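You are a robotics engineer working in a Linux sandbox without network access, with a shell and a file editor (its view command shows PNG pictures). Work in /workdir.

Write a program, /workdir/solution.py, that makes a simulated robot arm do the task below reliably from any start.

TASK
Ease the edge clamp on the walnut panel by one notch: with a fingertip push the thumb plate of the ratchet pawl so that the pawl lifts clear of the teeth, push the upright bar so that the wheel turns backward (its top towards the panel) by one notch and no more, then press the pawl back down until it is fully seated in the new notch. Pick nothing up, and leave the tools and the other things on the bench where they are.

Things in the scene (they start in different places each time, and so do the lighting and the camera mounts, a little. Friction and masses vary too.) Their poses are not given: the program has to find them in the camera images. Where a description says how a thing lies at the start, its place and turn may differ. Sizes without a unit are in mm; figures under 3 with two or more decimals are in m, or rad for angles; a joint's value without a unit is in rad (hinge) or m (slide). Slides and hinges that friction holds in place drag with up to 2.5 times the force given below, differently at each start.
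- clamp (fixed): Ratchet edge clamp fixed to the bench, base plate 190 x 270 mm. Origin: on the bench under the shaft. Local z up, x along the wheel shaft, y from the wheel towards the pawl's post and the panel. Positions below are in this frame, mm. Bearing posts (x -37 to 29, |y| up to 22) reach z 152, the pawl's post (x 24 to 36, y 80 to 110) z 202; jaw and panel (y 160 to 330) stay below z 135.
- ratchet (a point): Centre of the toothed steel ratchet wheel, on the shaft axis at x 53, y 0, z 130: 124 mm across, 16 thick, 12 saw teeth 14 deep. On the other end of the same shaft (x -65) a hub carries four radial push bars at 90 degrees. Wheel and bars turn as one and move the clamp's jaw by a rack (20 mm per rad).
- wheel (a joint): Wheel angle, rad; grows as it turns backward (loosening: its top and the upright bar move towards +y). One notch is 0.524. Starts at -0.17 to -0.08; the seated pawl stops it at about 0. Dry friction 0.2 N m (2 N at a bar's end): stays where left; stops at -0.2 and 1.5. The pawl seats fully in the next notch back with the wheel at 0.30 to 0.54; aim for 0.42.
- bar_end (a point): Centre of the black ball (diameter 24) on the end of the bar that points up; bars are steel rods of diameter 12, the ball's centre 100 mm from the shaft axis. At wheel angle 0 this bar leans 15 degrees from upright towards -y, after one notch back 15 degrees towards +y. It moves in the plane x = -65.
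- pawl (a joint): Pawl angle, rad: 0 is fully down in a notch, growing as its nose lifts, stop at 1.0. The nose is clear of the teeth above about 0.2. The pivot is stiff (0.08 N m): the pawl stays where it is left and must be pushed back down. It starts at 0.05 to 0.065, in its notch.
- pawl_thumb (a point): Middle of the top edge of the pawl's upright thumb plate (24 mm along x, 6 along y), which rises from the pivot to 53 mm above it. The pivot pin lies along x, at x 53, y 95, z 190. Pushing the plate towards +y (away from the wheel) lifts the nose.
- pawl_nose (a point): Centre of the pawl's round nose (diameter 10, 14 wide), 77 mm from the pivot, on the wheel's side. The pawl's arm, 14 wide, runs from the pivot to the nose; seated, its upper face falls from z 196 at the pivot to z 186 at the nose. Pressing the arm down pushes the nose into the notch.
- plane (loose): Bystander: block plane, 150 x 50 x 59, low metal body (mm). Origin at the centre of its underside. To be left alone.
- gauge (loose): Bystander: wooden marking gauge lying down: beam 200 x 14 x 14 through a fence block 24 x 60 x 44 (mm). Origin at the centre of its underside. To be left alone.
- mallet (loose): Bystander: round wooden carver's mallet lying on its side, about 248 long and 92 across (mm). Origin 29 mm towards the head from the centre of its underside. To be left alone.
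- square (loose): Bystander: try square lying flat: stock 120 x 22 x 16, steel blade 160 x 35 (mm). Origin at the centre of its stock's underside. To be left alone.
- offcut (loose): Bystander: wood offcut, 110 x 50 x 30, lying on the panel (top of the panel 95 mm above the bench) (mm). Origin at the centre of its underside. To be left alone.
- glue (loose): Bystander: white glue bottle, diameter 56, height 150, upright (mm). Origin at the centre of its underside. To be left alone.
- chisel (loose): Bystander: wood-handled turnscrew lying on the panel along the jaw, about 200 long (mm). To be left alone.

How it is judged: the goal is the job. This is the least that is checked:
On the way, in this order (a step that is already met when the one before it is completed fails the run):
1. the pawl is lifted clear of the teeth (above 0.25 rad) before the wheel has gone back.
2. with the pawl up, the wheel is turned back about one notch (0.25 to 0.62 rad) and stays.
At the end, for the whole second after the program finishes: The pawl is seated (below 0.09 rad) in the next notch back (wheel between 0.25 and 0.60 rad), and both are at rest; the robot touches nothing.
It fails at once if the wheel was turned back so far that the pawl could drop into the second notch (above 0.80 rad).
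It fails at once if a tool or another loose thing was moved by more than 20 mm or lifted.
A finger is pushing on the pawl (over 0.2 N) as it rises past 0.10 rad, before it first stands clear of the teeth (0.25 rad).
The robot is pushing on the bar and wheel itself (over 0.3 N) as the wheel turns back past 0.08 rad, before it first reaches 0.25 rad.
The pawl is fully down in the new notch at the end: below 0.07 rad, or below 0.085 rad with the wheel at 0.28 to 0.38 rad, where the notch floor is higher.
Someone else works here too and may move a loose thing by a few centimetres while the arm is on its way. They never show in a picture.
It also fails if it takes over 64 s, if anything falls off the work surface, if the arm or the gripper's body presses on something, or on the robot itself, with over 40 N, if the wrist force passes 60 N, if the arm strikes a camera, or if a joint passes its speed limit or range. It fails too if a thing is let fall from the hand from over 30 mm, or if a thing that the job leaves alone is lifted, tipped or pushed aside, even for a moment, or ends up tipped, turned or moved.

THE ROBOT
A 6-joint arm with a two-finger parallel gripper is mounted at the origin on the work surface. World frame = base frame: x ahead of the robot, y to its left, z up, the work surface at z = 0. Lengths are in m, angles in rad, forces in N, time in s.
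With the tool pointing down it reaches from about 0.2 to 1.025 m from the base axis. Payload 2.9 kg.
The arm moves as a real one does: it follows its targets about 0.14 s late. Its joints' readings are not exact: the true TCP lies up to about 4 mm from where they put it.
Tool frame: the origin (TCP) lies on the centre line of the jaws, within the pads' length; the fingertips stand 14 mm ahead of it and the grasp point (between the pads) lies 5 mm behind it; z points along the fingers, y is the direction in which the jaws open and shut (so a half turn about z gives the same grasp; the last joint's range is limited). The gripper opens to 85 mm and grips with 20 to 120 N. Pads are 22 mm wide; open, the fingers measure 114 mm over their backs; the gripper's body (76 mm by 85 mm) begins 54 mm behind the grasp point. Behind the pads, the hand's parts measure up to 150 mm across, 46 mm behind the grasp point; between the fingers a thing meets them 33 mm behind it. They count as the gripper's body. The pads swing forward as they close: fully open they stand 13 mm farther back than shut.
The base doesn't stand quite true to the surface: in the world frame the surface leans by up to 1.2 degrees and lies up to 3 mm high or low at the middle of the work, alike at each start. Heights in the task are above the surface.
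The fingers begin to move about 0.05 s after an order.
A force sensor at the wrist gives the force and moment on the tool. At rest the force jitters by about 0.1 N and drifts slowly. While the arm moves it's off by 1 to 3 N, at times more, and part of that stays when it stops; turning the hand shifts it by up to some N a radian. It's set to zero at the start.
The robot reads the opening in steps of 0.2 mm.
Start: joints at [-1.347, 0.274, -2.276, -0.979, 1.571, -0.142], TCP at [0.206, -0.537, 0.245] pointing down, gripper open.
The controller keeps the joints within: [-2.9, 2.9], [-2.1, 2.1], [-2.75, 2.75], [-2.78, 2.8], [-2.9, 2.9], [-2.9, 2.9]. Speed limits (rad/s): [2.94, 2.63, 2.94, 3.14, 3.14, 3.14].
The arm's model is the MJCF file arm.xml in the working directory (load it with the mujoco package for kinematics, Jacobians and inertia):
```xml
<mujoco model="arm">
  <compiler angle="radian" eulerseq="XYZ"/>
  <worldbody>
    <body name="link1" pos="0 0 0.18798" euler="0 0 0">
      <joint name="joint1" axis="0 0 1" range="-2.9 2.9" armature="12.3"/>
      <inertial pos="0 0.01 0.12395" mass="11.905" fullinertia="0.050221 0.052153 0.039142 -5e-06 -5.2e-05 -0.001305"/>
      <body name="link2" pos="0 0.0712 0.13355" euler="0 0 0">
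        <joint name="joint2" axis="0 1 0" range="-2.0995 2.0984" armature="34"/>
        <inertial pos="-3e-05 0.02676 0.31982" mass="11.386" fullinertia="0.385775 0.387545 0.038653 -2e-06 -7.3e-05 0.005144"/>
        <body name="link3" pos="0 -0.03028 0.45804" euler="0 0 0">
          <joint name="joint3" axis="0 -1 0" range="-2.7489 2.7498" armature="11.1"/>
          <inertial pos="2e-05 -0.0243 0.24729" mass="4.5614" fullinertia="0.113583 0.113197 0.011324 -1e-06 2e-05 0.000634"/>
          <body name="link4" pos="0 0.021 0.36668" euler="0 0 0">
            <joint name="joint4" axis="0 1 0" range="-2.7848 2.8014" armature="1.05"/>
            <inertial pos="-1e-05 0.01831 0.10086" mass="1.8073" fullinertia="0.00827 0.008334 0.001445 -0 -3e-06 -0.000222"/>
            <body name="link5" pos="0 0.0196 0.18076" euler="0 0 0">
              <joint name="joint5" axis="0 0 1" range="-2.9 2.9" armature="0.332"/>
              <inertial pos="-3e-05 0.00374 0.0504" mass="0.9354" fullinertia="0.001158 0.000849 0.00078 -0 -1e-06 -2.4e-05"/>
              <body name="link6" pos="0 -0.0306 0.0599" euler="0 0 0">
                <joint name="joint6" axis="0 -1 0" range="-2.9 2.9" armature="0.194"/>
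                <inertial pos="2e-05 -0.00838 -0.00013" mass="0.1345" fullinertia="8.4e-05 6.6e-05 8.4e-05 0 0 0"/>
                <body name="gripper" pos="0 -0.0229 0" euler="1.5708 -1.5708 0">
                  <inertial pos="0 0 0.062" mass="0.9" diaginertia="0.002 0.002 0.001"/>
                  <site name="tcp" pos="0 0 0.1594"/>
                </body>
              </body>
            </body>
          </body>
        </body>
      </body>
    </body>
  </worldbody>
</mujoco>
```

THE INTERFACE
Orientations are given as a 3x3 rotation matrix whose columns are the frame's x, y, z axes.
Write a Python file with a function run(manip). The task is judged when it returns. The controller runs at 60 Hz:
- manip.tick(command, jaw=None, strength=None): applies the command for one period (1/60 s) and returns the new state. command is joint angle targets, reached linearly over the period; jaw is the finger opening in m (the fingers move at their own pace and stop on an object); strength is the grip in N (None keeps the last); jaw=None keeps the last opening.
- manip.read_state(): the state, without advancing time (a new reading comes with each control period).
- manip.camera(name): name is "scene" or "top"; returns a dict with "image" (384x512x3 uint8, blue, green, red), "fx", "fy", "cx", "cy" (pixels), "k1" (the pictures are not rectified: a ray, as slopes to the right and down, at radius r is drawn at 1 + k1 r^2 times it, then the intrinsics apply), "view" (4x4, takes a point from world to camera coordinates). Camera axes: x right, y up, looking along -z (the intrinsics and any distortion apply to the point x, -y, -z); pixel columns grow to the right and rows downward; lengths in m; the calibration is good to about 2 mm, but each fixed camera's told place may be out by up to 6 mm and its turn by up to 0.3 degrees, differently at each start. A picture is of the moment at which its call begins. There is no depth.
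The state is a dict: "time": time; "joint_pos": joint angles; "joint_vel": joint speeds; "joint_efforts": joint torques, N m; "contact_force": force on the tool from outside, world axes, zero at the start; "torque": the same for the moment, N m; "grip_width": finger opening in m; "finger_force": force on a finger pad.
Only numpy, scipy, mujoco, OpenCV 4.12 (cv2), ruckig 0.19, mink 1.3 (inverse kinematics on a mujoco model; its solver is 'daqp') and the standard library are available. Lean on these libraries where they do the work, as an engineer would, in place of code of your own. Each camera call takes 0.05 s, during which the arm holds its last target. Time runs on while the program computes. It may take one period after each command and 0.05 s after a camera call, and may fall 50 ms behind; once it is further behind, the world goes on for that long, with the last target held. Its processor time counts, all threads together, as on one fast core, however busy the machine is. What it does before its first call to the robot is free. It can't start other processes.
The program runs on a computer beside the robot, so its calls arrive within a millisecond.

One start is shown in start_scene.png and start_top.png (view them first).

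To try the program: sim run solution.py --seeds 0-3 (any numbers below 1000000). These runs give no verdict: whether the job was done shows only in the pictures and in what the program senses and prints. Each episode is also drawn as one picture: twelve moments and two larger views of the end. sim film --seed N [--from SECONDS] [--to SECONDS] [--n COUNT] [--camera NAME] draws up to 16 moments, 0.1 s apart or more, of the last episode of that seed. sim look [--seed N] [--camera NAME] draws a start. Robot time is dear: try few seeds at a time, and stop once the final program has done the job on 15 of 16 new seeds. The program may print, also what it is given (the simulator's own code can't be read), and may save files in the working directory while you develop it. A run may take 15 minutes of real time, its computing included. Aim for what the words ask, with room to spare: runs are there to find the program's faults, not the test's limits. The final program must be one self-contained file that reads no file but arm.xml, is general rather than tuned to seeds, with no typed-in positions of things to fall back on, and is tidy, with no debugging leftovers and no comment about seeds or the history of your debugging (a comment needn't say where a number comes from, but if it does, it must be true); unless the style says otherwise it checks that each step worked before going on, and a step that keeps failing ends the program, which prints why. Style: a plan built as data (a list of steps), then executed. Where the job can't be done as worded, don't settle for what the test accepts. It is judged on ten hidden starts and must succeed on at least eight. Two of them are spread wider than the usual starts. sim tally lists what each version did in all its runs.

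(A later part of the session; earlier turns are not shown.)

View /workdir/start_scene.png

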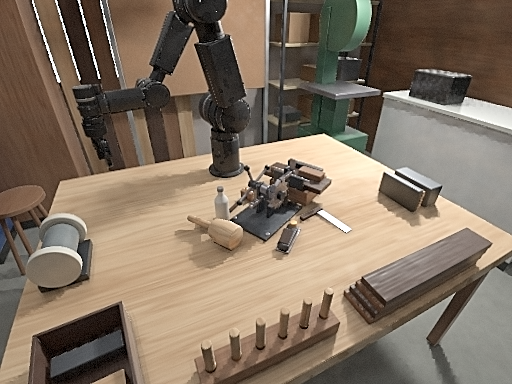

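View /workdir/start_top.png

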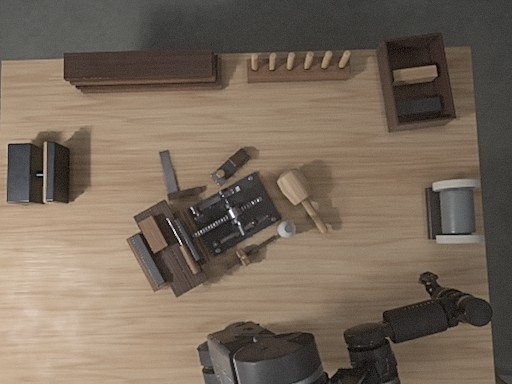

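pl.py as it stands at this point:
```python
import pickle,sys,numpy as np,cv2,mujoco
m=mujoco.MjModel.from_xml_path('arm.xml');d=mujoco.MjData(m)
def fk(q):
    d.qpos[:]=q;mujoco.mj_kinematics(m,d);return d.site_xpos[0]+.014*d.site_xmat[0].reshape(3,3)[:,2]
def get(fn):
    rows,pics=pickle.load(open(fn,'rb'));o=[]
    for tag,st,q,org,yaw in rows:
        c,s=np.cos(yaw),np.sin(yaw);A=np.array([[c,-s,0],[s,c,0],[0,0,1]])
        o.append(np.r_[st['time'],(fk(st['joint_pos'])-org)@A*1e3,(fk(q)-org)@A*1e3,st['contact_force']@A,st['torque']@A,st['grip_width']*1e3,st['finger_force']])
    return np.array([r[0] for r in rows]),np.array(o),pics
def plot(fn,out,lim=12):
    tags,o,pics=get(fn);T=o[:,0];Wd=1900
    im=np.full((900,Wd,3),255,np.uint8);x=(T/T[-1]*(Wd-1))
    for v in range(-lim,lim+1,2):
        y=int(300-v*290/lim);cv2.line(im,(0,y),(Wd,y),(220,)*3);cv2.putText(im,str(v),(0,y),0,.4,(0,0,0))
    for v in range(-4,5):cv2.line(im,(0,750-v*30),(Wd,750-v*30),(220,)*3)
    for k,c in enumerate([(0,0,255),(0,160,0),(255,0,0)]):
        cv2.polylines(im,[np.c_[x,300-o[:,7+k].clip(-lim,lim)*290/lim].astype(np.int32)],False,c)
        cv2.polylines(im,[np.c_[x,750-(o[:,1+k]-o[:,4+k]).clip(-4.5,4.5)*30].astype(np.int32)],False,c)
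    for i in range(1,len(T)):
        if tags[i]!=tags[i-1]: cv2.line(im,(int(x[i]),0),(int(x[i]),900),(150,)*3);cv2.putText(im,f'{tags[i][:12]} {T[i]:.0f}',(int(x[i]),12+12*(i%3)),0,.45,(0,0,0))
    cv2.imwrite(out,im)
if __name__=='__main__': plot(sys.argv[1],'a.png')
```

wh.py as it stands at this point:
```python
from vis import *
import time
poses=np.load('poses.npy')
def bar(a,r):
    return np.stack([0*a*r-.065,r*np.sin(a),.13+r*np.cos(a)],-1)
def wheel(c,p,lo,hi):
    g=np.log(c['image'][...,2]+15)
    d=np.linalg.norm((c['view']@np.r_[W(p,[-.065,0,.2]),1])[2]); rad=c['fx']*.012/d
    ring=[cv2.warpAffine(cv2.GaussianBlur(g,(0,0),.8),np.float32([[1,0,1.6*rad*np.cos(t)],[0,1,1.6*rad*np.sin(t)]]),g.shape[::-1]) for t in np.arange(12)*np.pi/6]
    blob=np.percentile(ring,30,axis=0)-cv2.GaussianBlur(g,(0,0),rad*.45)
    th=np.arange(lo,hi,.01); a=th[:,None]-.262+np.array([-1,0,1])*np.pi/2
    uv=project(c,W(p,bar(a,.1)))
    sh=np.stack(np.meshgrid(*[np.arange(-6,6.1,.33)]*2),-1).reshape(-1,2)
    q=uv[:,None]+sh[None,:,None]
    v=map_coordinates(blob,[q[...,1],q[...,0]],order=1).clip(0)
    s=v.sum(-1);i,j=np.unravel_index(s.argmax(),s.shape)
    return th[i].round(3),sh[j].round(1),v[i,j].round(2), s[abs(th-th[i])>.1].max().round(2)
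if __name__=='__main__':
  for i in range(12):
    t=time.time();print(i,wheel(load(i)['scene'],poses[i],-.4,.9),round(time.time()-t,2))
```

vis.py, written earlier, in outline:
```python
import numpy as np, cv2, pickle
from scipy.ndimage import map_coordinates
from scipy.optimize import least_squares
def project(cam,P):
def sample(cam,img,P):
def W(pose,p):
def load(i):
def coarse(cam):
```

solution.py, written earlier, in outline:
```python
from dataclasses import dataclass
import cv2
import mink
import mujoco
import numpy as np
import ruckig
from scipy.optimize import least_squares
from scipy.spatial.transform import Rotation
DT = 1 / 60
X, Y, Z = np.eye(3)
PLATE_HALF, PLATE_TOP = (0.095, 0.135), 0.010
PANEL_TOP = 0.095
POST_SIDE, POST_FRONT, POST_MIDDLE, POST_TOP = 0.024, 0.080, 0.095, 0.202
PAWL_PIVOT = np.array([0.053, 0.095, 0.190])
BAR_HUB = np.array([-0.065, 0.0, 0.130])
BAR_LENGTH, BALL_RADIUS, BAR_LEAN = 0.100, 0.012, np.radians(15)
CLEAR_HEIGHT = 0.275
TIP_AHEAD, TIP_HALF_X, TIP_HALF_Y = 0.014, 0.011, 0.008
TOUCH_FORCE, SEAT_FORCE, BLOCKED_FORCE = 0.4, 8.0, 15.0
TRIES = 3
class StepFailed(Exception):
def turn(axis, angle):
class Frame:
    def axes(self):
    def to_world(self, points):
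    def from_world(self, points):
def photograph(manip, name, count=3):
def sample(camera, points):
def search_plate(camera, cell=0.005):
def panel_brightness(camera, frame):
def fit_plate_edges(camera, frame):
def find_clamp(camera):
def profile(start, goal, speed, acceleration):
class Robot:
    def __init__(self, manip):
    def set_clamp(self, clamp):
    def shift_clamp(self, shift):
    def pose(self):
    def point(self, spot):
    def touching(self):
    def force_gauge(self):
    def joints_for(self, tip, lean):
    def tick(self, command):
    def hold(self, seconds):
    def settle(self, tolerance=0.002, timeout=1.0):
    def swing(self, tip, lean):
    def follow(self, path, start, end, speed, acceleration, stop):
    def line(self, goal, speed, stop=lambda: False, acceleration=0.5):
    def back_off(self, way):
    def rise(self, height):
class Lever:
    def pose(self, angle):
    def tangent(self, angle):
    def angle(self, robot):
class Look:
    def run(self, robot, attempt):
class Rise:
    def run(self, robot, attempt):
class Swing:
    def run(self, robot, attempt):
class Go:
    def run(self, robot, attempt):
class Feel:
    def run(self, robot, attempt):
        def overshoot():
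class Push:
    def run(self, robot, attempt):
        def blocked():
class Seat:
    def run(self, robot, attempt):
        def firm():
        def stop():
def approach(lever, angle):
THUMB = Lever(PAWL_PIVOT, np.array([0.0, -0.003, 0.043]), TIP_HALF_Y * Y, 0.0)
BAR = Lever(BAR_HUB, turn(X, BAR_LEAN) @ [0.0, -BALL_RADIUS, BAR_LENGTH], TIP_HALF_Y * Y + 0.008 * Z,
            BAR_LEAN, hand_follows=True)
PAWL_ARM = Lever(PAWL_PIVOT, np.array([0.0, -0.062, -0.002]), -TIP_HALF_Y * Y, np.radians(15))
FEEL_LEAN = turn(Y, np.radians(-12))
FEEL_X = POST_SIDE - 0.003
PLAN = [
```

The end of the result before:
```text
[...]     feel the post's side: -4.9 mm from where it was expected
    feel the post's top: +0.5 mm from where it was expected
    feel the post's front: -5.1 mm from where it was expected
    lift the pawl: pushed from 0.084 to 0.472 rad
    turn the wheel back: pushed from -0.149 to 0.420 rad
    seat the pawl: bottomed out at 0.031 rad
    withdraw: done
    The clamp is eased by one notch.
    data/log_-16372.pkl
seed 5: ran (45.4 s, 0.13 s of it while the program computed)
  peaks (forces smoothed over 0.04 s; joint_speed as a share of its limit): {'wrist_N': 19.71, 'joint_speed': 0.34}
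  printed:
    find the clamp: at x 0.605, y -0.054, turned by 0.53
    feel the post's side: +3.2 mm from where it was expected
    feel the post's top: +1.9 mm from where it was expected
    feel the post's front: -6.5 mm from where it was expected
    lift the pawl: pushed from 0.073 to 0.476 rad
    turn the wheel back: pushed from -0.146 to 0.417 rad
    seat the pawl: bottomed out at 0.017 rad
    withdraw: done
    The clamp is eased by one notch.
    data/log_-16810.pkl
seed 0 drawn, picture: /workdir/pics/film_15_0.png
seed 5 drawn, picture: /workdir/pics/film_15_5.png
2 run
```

```bash
cd /workdir; python pl.py data/log_-16810.pkl; cat > chk.py <<'E'
import sys,glob,os
from pl import *
import wh
T=[]
for fn in sys.argv[1:]:
    rows,pics=pickle.load(open(fn,'rb'));p=np.r_[rows[-1][3][:2],rows[-1][4]]
    t,o,_=get(fn); F=o[:,7:10]
    pk={k.split()[-1][:5]+k[:1]:round(float(np.linalg.norm(F[t==k]-np.median(F,0),axis=1).max())) for k in dict.fromkeys(t)}
    print(fn,[float(wh.wheel(c,p,-.4,.9)[0]) for _,c,_ in pics],pk)
    r=[]
    for _,c,_ in pics[1::2]:
        q=wh.project(c,wh.W(p,[0,.02,.16])).round().astype(int)-[45,35]
        r.append(cv2.resize(c['image'][q[1]:q[1]+70,q[0]:q[0]+90].astype(np.uint8),None,fx=5,fy=5,interpolation=cv2.INTER_CUBIC))
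    T.append(np.hstack(r))
if len(T)%2:T.append(T[0]*0)
cv2.imwrite('b.png',np.vstack([np.hstack(T[i:i+2]) for i in range(0,len(T),2)]))
E
python chk.py data/log*; python -c "
from solution import *
import vis
x, y = np.meshgrid(np.linspace(-0.11, 0.11, 23), np.linspace(0.18, 0.30, 13))
for i in range(12):
  c=vis.load(i)['top'];f,s=search_plate(c);o=[]
  for g in (f,Frame(f.origin,f.yaw+np.pi)):
    b,gr,r=cv2.split(sample(c,g.to_world(np.dstack([x,y,0*x+.095]))))
    o.append([np.median(gr-b).round(1),np.median((gr-b)/(gr+b)).round(3)])
  print(np.array(o).T.tolist())"
```

View /workdir/a.png

View /workdir/b.png

```text
data/log_-16372.pkl [-0.15, -0.15, 0.49, 0.47] {'sidef': 13, 'topf': 19, 'frontf': 3, 'pawll': 5, 'backt': 6, 'pawls': 23, 'withdw': 2}
data/log_-16810.pkl [0.11, 0.14, 0.13, 0.52] {'sidef': 12, 'topf': 20, 'frontf': 4, 'pawll': 3, 'backt': 8, 'pawls': 24, 'withdw': 2}
[[8.600000381469727, 19.700000762939453], [0.07599999755620956, 0.09300000220537186]]
[[6.699999809265137, 28.299999237060547], [0.05000000074505806, 0.10400000214576721]]
[[6.199999809265137, 20.0], [0.057999998331069946, 0.11100000143051147]]
[[7.5, 21.399999618530273], [0.06300000101327896, 0.10100000351667404]]
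[[7.599999904632568, 19.399999618530273], [0.05999999865889549, 0.10400000214576721]]
[[7.400000095367432, 22.299999237060547], [0.06599999964237213, 0.09300000220537186]]
[[8.699999809265137, 18.600000381469727], [0.0689999982714653, 0.09099999815225601]]
[[7.5, 22.799999237060547], [0.061000000685453415, 0.10000000149011612]]
[[7.699999809265137, 19.899999618530273], [0.06700000166893005, 0.09799999743700027]]
[[8.0, 24.0], [0.07199999690055847, 0.09799999743700027]]
[[7.0, 18.899999618530273], [0.06700000166893005, 0.1080000028014183]]
[[7.900000095367432, 23.100000381469727], [0.06300000101327896, 0.10499999672174454]]
```

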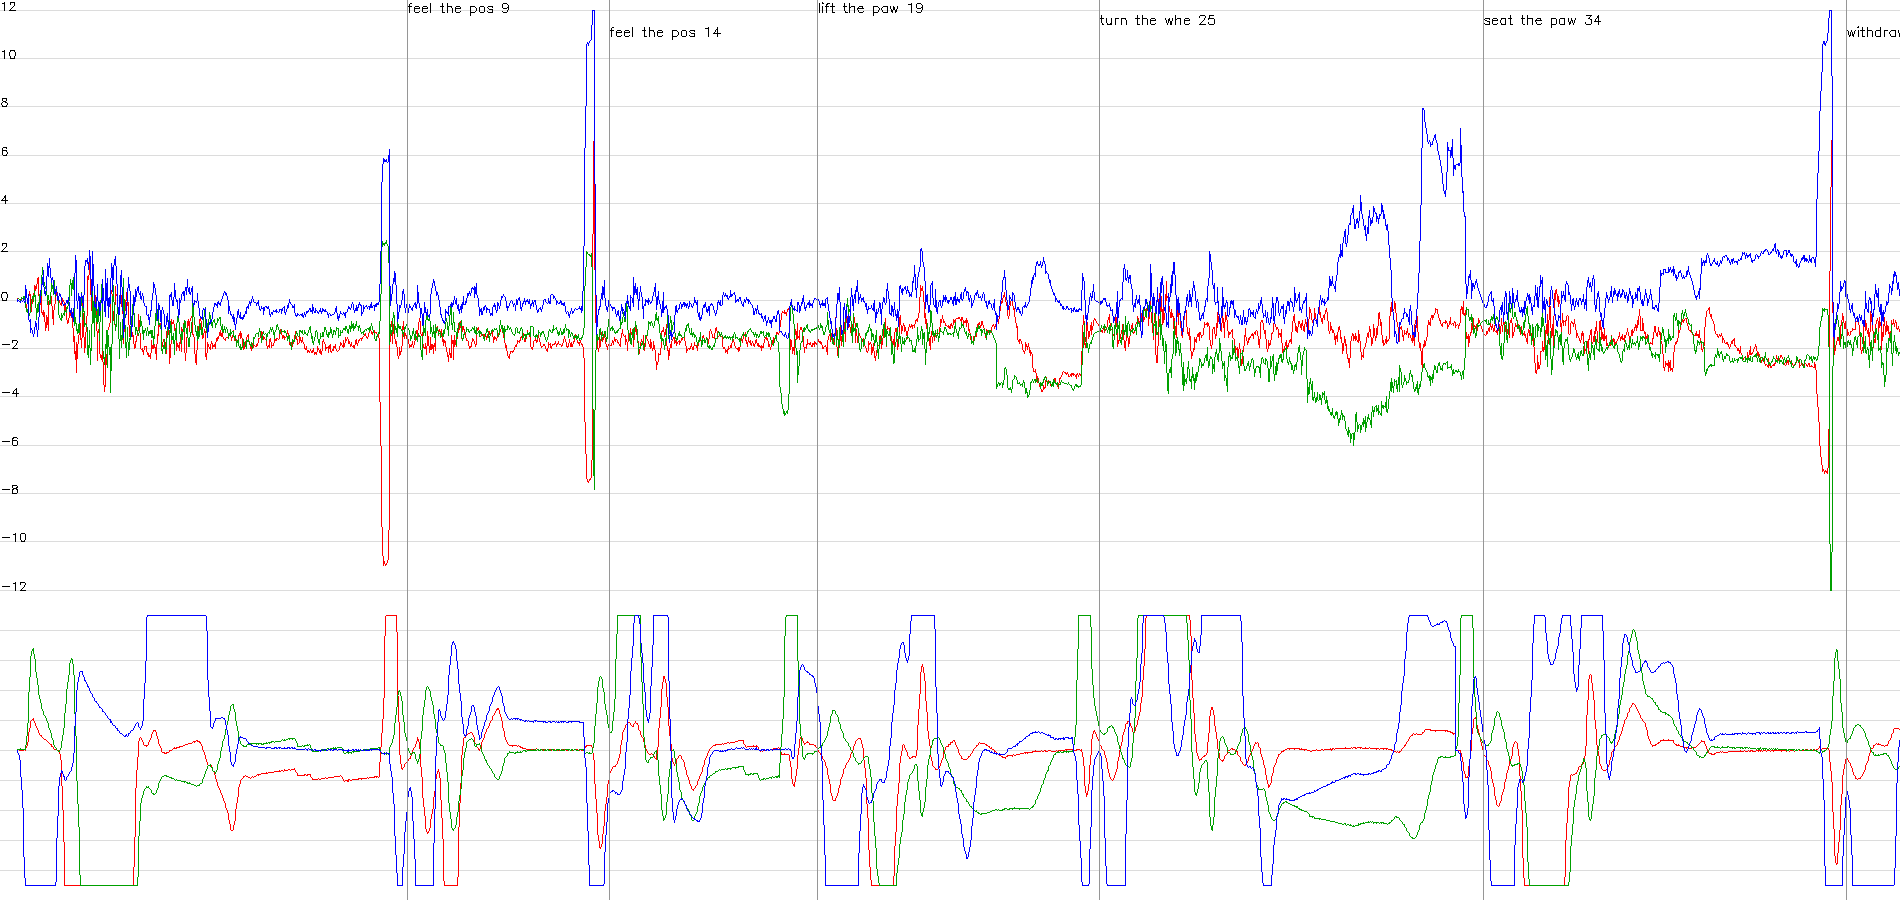

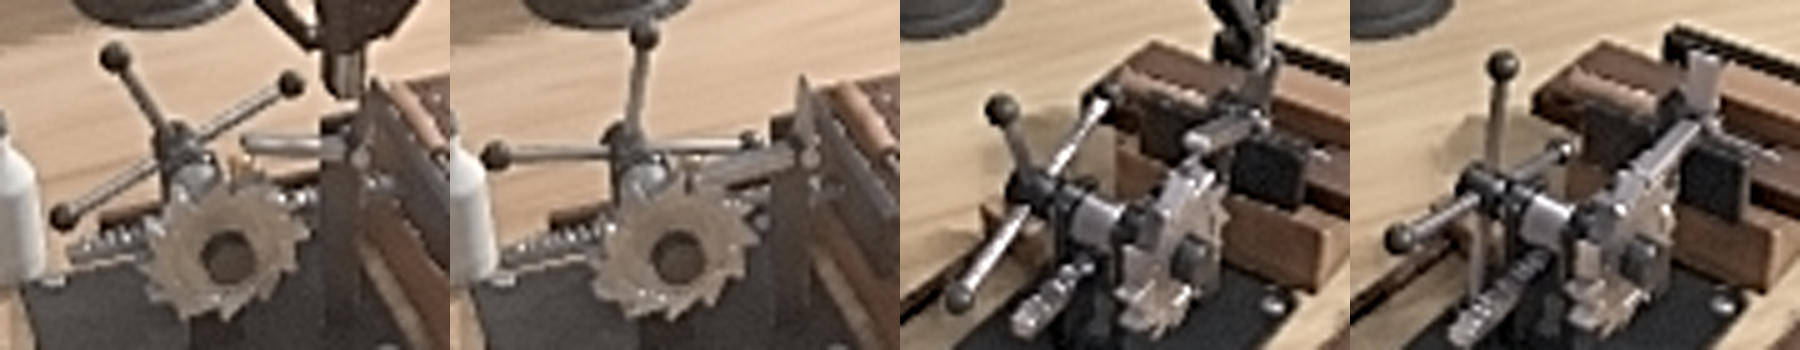

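```bash
cd /workdir; python -c "
from pl import *
import glob
np.set_printoptions(precision=1,suppress=True,linewidth=200)
for fn in glob.glob('data/log*'):
  t,o,p=get(fn);k=np.where(t=='turn the wheel back')[0];k=k[o[k,14]>.1]
  rows,_=pickle.load(open(fn,'rb'))
  for i in list(range(k[0]-6,k[-1]-50,10))+list(range(k[-1]-50,k[-1]+12,4)): print(round(o[i,0],2),o[i,1:4],o[i,4:7],o[i,7:10],(o[i,10:13]*1e3).round(),o[i,13:],(rows[i][2]-rows[i][1]['joint_pos'])*1e3)
  print()
"
```

```text
30.2 [-65.  -56.3 205.4] [-65.  -54.3 206.9] [-1.3 -2.2 -0.1] [-414.   50.  124.] [0. 0.] [  6.4 -10.8 -23.9 -38.1 -11.9  11.6]
30.37 [-65.  -53.9 207.2] [-65.  -51.7 208.7] [-0.4 -3.2 -1.3] [-742.  -39.   66.] [-0.   0.9] [  6.8 -10.  -23.6 -38.1 -12.   11.4]
30.53 [-65.  -51.4 209. ] [-65.  -49.1 210.3] [-0.7 -4.1 -0.8] [-720.    4.   86.] [-0.  1.] [  7.1  -9.2 -23.3 -38.3 -12.6  11.3]
30.7 [-65.  -48.7 210.7] [-65.  -46.4 211.9] [-0.7 -4.  -0.2] [-709.   41.   98.] [-0.   1.1] [  7.3  -8.2 -22.9 -38.4 -13.   11.2]
30.87 [-65.  -46.  212.4] [-65.  -43.6 213.4] [-1.2 -4.5  1. ] [-715.   67.  113.] [-0.   1.2] [  7.6  -7.2 -22.6 -38.6 -13.4  11.1]
31.03 [-65.  -43.2 213.8] [-65.  -40.8 214.8] [-1.1 -5.   1.9] [-664.   89.  107.] [-0.   1.3] [  7.8  -6.3 -22.2 -38.8 -13.9  11. ]
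31.2 [-64.9 -40.5 215.3] [-65.  -38.  216.2] [-2.  -5.4  2.2] [-663.  151.  137.] [-0.   1.5] [  8.1  -5.3 -21.9 -39.  -14.3  10.8]
31.37 [-64.9 -37.6 216.6] [-65.  -35.1 217.4] [-1.7 -6.   3.7] [-663.  181.  133.] [-0.   1.6] [  8.4  -4.3 -21.5 -39.3 -14.8  10.7]
31.53 [-64.9 -34.6 217.7] [-65.  -32.1 218.5] [-1.8 -5.5  4.3] [-631.  152.  129.] [-0.   1.5] [  8.6  -3.3 -21.  -39.6 -15.4  10.6]
31.7 [-64.9 -31.6 218.7] [-65.  -29.2 219.5] [-1.4 -4.8  2.8] [-576.  103.  101.] [-0.   1.4] [  8.8  -2.2 -20.6 -40.  -15.9  10.4]
31.87 [-65.  -28.6 219.7] [-65.  -26.2 220.4] [-1.7 -4.4  3.6] [-574.  106.  109.] [-0.   1.4] [  9.1  -1.  -20.1 -40.4 -16.4  10.3]
32.03 [-65.  -25.6 220.6] [-65.  -23.1 221.3] [-1.8 -4.4  3.9] [-562.  107.  103.] [-0.   1.4] [  9.4   0.2 -19.7 -40.8 -16.9  10.1]
32.2 [-65.  -22.5 221.6] [-65.  -20.1 222. ] [-0.9 -4.   1.9] [-496.   88.   72.] [-0.   1.3] [  9.7   1.9 -19.2 -41.4 -17.4  10. ]
32.37 [-65.1 -19.3 223.1] [-65.  -17.  222.6] [-0.8 -3.6 -1.8] [-473.   59.   85.] [-0.   0.8] [  9.9   5.3 -18.3 -42.5 -18.1   9.8]
32.53 [-64.9 -16.4 225.7] [-65.  -13.9 223.1] [-1.3 -3.4 -0.3] [-414.  113.   71.] [-0.   0.7] [ 10.2  10.4 -17.6 -43.  -18.5   9.6]
32.7 [-64.5 -13.7 229.1] [-65.  -10.8 223.5] [-1.6 -3.2 -0.7] [-400.  116.   57.] [-0.   0.7] [ 10.5  16.9 -17.2 -43.4 -19.    9.5]
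32.87 [-64.5 -10.7 229.8] [-65.   -8.  223.8] [-1.5 -3.9  0.8] [-413.  143.   79.] [-0.   1.2] [  9.6  18.1 -14.8 -39.2 -17.4   8.3]
33.03 [-64.3  -8.2 228.9] [-65.   -6.1 223.9] [-1.9 -2.8  7.3] [-437.  177.   45.] [-0.   2.7] [  6.3  13.8  -9.8 -25.2 -11.6   5.4]
33.13 [-64.3  -6.9 228.2] [-65.   -5.5 224. ] [-1.1 -3.5  6.5] [-420.   44.   70.] [-0.   2.5] [  4.   10.9  -6.4 -16.7  -7.9   3.6]
33.2 [-64.4  -6.2 228.1] [-65.   -5.3 224. ] [-0.8 -3.4  6.5] [-416.   27.   65.] [-0.   2.4] [  2.4   9.7  -4.  -10.7  -5.2   2.3]
33.27 [-64.4  -5.8 228.2] [-65.   -5.3 224. ] [-0.4 -2.8  6.7] [-378.   15.   42.] [-0.   2.4] [ 1.   8.7 -1.8 -5.2 -2.8  1.1]
33.33 [-64.3  -5.5 228.2] [-65.   -5.3 224. ] [-0.6 -2.6  6.1] [-373.   24.   60.] [-0.   2.3] [-0.1  8.  -0.3 -1.5 -1.1  0.4]
33.4 [-64.3  -5.5 228.2] [-65.   -5.3 224. ] [-1.  -2.8  5.4] [-359.   47.   49.] [-0.   2.1] [-0.5  7.6  0.3  0.2 -0.3 -0. ]
33.47 [-64.3  -5.5 228.3] [-65.   -5.3 224. ] [-0.9 -2.6  4.4] [-332.   32.   56.] [-0.   1.8] [-0.5  7.6  0.4  0.8  0.  -0.2]
33.53 [-64.4  -5.5 228.2] [-65.   -5.3 224. ] [-1.  -2.6  5.8] [-315.   29.   52.] [-0.   2.1] [-0.6  7.4  0.5  0.9  0.1 -0.2]
33.6 [-64.4  -5.5 227.9] [-65.   -5.3 224. ] [-0.7 -2.8  6.2] [-382.   28.   61.] [-0.   2.3] [-0.6  6.6  0.5  1.2  0.3 -0.2]
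33.67 [-64.5  -5.5 227.5] [-65.   -5.3 224. ] [-1.  -3.   5.2] [-365.   14.   65.] [-0.   2.1] [-0.5  6.1  0.5  1.2  0.3 -0.2]
33.73 [-64.4  -5.5 227.4] [-64.4  -5.5 227.4] [-1.1 -2.9  5.5] [-370.   25.   51.] [-0.   2.1] [-0.1 -3.5  4.9 15.1  0.2  0.3]
33.8 [-64.5  -5.5 227.4] [-64.4  -6.6 227.5] [-1.2 -3.   5.6] [-385.   28.   62.] [-0.   2.1] [-1.6 -2.5  6.8 15.8  0.4 -1.2]
33.87 [-64.6  -5.3 227.2] [-64.4 -11.  227.6] [-0.3 -3.3  5.7] [-408. -119.   82.] [-0.  2.] [-7.3  1.1 13.8 17.5  1.  -7. ]
33.93 [-65.2  -4.7 225.9] [-64.4 -16.4 227.8] [-0.7 -2.8  3.4] [-301.  -78.   65.] [-0.   1.5] [-14.1   5.4  22.3  16.2   1.8 -13.8]
34.0 [-65.4  -6.1 225.8] [-64.4 -19.2 227.9] [-1.6 -0.4  0.4] [111. 102.  46.] [-0.  0.] [-15.7   7.7  23.   11.7   2.2 -17.3]
34.07 [-64.6 -10.9 228. ] [-64.4 -19.4 227.9] [-1.3 -0.7  1.2] [74. 76. 46.] [0. 0.] [-11.1   7.5  14.6   6.9   2.2 -11.1]
34.13 [-63.6 -15.8 230. ] [-64.4 -19.4 227.9] [-0.8 -1.4  0.6] [17. 56. 36.] [0. 0.] [-6.4  5.8  6.   4.5  2.2 -6.5]

28.77 [-65.  -56.6 205.2] [-65.  -54.6 206.7] [-3.1 -1.4  0.7] [-297.   74.   54.] [0. 0.] [ 11.3  -5.9 -13.1 -28.7 -18.5  17.6]
28.93 [-65.1 -54.2 207. ] [-65.  -52.  208.5] [-2.  -2.9 -0.5] [-691.   -5.   12.] [-0.  1.] [ 11.8  -5.2 -12.7 -28.1 -18.4  17.4]
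29.1 [-65.  -51.6 208.8] [-65.  -49.3 210.2] [-2.5 -3.3  0.2] [-660.   95.   47.] [-0.  1.] [ 12.4  -4.5 -12.3 -27.6 -19.2  17.2]
29.27 [-65.  -49.  210.5] [-65.  -46.6 211.8] [-3.3 -3.8  0.6] [-641.  174.   94.] [-0.   1.1] [ 12.7  -3.8 -11.9 -27.1 -19.7  17.1]
29.43 [-65.  -46.2 212.1] [-65.  -43.9 213.3] [-3.9 -4.   1.9] [-624.  274.  124.] [-0.   1.3] [ 13.1  -3.1 -11.4 -26.5 -20.4  16.9]
29.6 [-65.  -43.4 213.6] [-65.  -41.1 214.7] [-5.1 -4.   1.6] [-622.  376.  147.] [-0.   1.4] [ 13.4  -2.4 -11.  -25.9 -20.9  16.7]
29.77 [-64.9 -40.6 215.1] [-65.  -38.2 216. ] [-4.8 -3.7  3.1] [-582.  383.  130.] [-0.   1.4] [ 13.7  -1.6 -10.6 -25.3 -21.5  16.6]
29.93 [-64.9 -37.7 216.3] [-65.  -35.4 217.3] [-4.1 -3.9  2.8] [-596.  308.   90.] [-0.   1.4] [ 14.1  -1.  -10.1 -24.6 -22.1  16.4]
30.1 [-64.9 -34.8 217.5] [-65.  -32.4 218.4] [-4.2 -4.6  3.5] [-543.  272.   81.] [-0.   1.4] [ 14.4  -0.3  -9.6 -24.  -22.7  16.3]
30.27 [-65.  -31.9 218.6] [-65.  -29.5 219.4] [-3.6 -3.7  3.3] [-534.  262.   66.] [-0.   1.4] [ 14.7   0.3  -9.2 -23.4 -23.2  16.2]
30.43 [-65.  -28.9 219.8] [-65.  -26.5 220.4] [-3.3 -4.6  1.8] [-496.  238.   47.] [-0.   1.3] [ 15.    1.5  -8.7 -22.8 -23.6  16. ]
30.6 [-65.  -25.8 221.2] [-65.  -23.4 221.2] [-2.8 -3.1 -1.4] [-436.  141.   36.] [-0.   0.8] [ 15.3   3.6  -7.9 -22.5 -24.2  15.9]
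30.77 [-64.8 -22.9 223.2] [-65.  -20.4 221.9] [-4.  -2.7 -1.1] [-410.  186.   29.] [-0.   0.8] [ 15.5   6.4  -7.6 -21.6 -24.5  15.9]
30.93 [-64.4 -20.  225.2] [-65.  -17.3 222.5] [-3.8 -3.3 -0.3] [-396.  230.   20.] [-0.   0.8] [ 15.8   9.4  -7.4 -20.5 -24.9  15.7]
31.1 [-64.3 -17.  224.5] [-65.  -14.2 223.1] [-3.  -3.7  4.5] [-421.  114.   20.] [-0.   1.7] [ 16.2   6.7  -7.4 -19.1 -25.3  15.7]
31.27 [-64.7 -13.7 223.6] [-65.  -11.1 223.5] [-1.8 -2.9  2.3] [-405.  -26.   -7.] [-0.   1.4] [ 16.3   4.8  -6.8 -18.7 -25.7  15.7]
31.43 [-65.  -10.5 223.6] [-65.   -8.2 223.8] [-2.4 -3.8  3.3] [-362.   -5.   15.] [-0.   1.3] [ 15.    4.5  -5.6 -16.5 -23.9  14.3]
31.6 [-65.   -7.6 223.7] [-65.   -6.3 223.9] [-2.6 -3.5  2.9] [-341.   26.   16.] [-0.   1.2] [ 10.    3.2  -3.5 -11.  -16.5   9.8]
31.67 [-65.1  -6.8 223.7] [-65.   -5.8 224. ] [-2.2 -2.9  3.2] [-345.   41.   11.] [-0.   1.2] [  7.9   2.5  -2.6  -8.6 -13.1   7.8]
31.73 [-65.   -6.1 223.8] [-65.   -5.5 224. ] [-2.6 -2.7  3.5] [-334.   95.    4.] [-0.   1.2] [ 5.6  1.8 -1.9 -6.2 -9.6  5.7]
31.8 [-65.   -5.7 223.8] [-65.   -5.3 224. ] [-2.8 -3.1  3.3] [-312.  110.    3.] [-0.   1.2] [ 3.5  1.1 -1.2 -4.  -6.1  3.7]
31.87 [-65.1  -5.4 223.8] [-65.   -5.3 224. ] [-2.8 -2.9  3. ] [-311.  114.    1.] [-0.   1.2] [ 1.7  0.5 -0.5 -2.1 -3.1  1.8]
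31.93 [-65.1  -5.3 223.9] [-65.   -5.3 224. ] [-2.8 -3.   2.7] [-303.  114.    3.] [-0.   1.2] [ 0.6  0.1 -0.2 -0.9 -1.3  0.7]
32.0 [-65.1  -5.2 223.9] [-65.   -5.3 224. ] [-2.7 -2.9  2.2] [-281.  116.   11.] [-0.   1.1] [ 0.3  0.1 -0.  -0.4 -0.5  0.3]
32.07 [-65.   -5.3 224. ] [-65.   -5.3 224. ] [-2.6 -2.6  1.9] [-215.  107.   -5.] [-0.   0.9] [ 0.2  0.  -0.  -0.3 -0.3  0.1]
32.13 [-65.   -5.3 224. ] [-65.   -5.3 224. ] [-2.6 -2.4  1.7] [-171.  101.    5.] [-0.   0.8] [ 0.2  0.  -0.  -0.2 -0.2 -0. ]
32.2 [-65.1  -5.3 224. ] [-65.   -5.3 224. ] [-2.6 -2.4  1.6] [-157.   98.    4.] [-0.   0.7] [ 0.2  0.   0.  -0.1 -0.2 -0. ]
32.27 [-65.   -5.3 224. ] [-65.   -5.3 224. ] [-2.7 -2.3  1.6] [-152.  102.    6.] [-0.   0.7] [ 0.2  0.   0.  -0.1 -0.1 -0. ]
32.33 [-65.   -5.3 224. ] [-65.1  -5.4 224. ] [-2.7 -2.2  1.5] [-140.  100.   14.] [-0.   0.7] [-0.1  0.1 -0.1 -0.4 -0.1 -0.4]
32.4 [-65.   -5.3 224. ] [-65.1  -7.3 224. ] [-2.7 -2.   1.2] [-123.  122.    6.] [-0.   0.6] [-3.8  0.8  0.5 -0.9  0.1 -4.1]
32.47 [-65.   -5.4 224.1] [-65.1 -12.3 224.2] [-3.1 -2.1  0.8] [-95. 176.  -4.] [-0.   0.5] [-13.4   2.5   2.3  -2.    0.6 -13.8]
32.53 [-65.  -6. 224.] [-65.1 -17.3 224.4] [-2.5 -0.5 -0.1] [99. 87.  3.] [-0.  0.] [-21.8   3.8   4.2  -2.7   1.  -23.6]
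32.6 [-65.6  -9.2 223.5] [-65.1 -19.2 224.5] [-2.8 -1.8  0.2] [ 67. 101.  11.] [0. 0.] [-19.2   2.9   5.   -2.    1.2 -19.3]
32.67 [-66.6 -13.3 222.8] [-65.1 -19.3 224.5] [-2.8 -2.  -0.5] [ 39. 108.   6.] [0. 0.] [-11.    1.    5.   -1.    1.2 -10.3]
```

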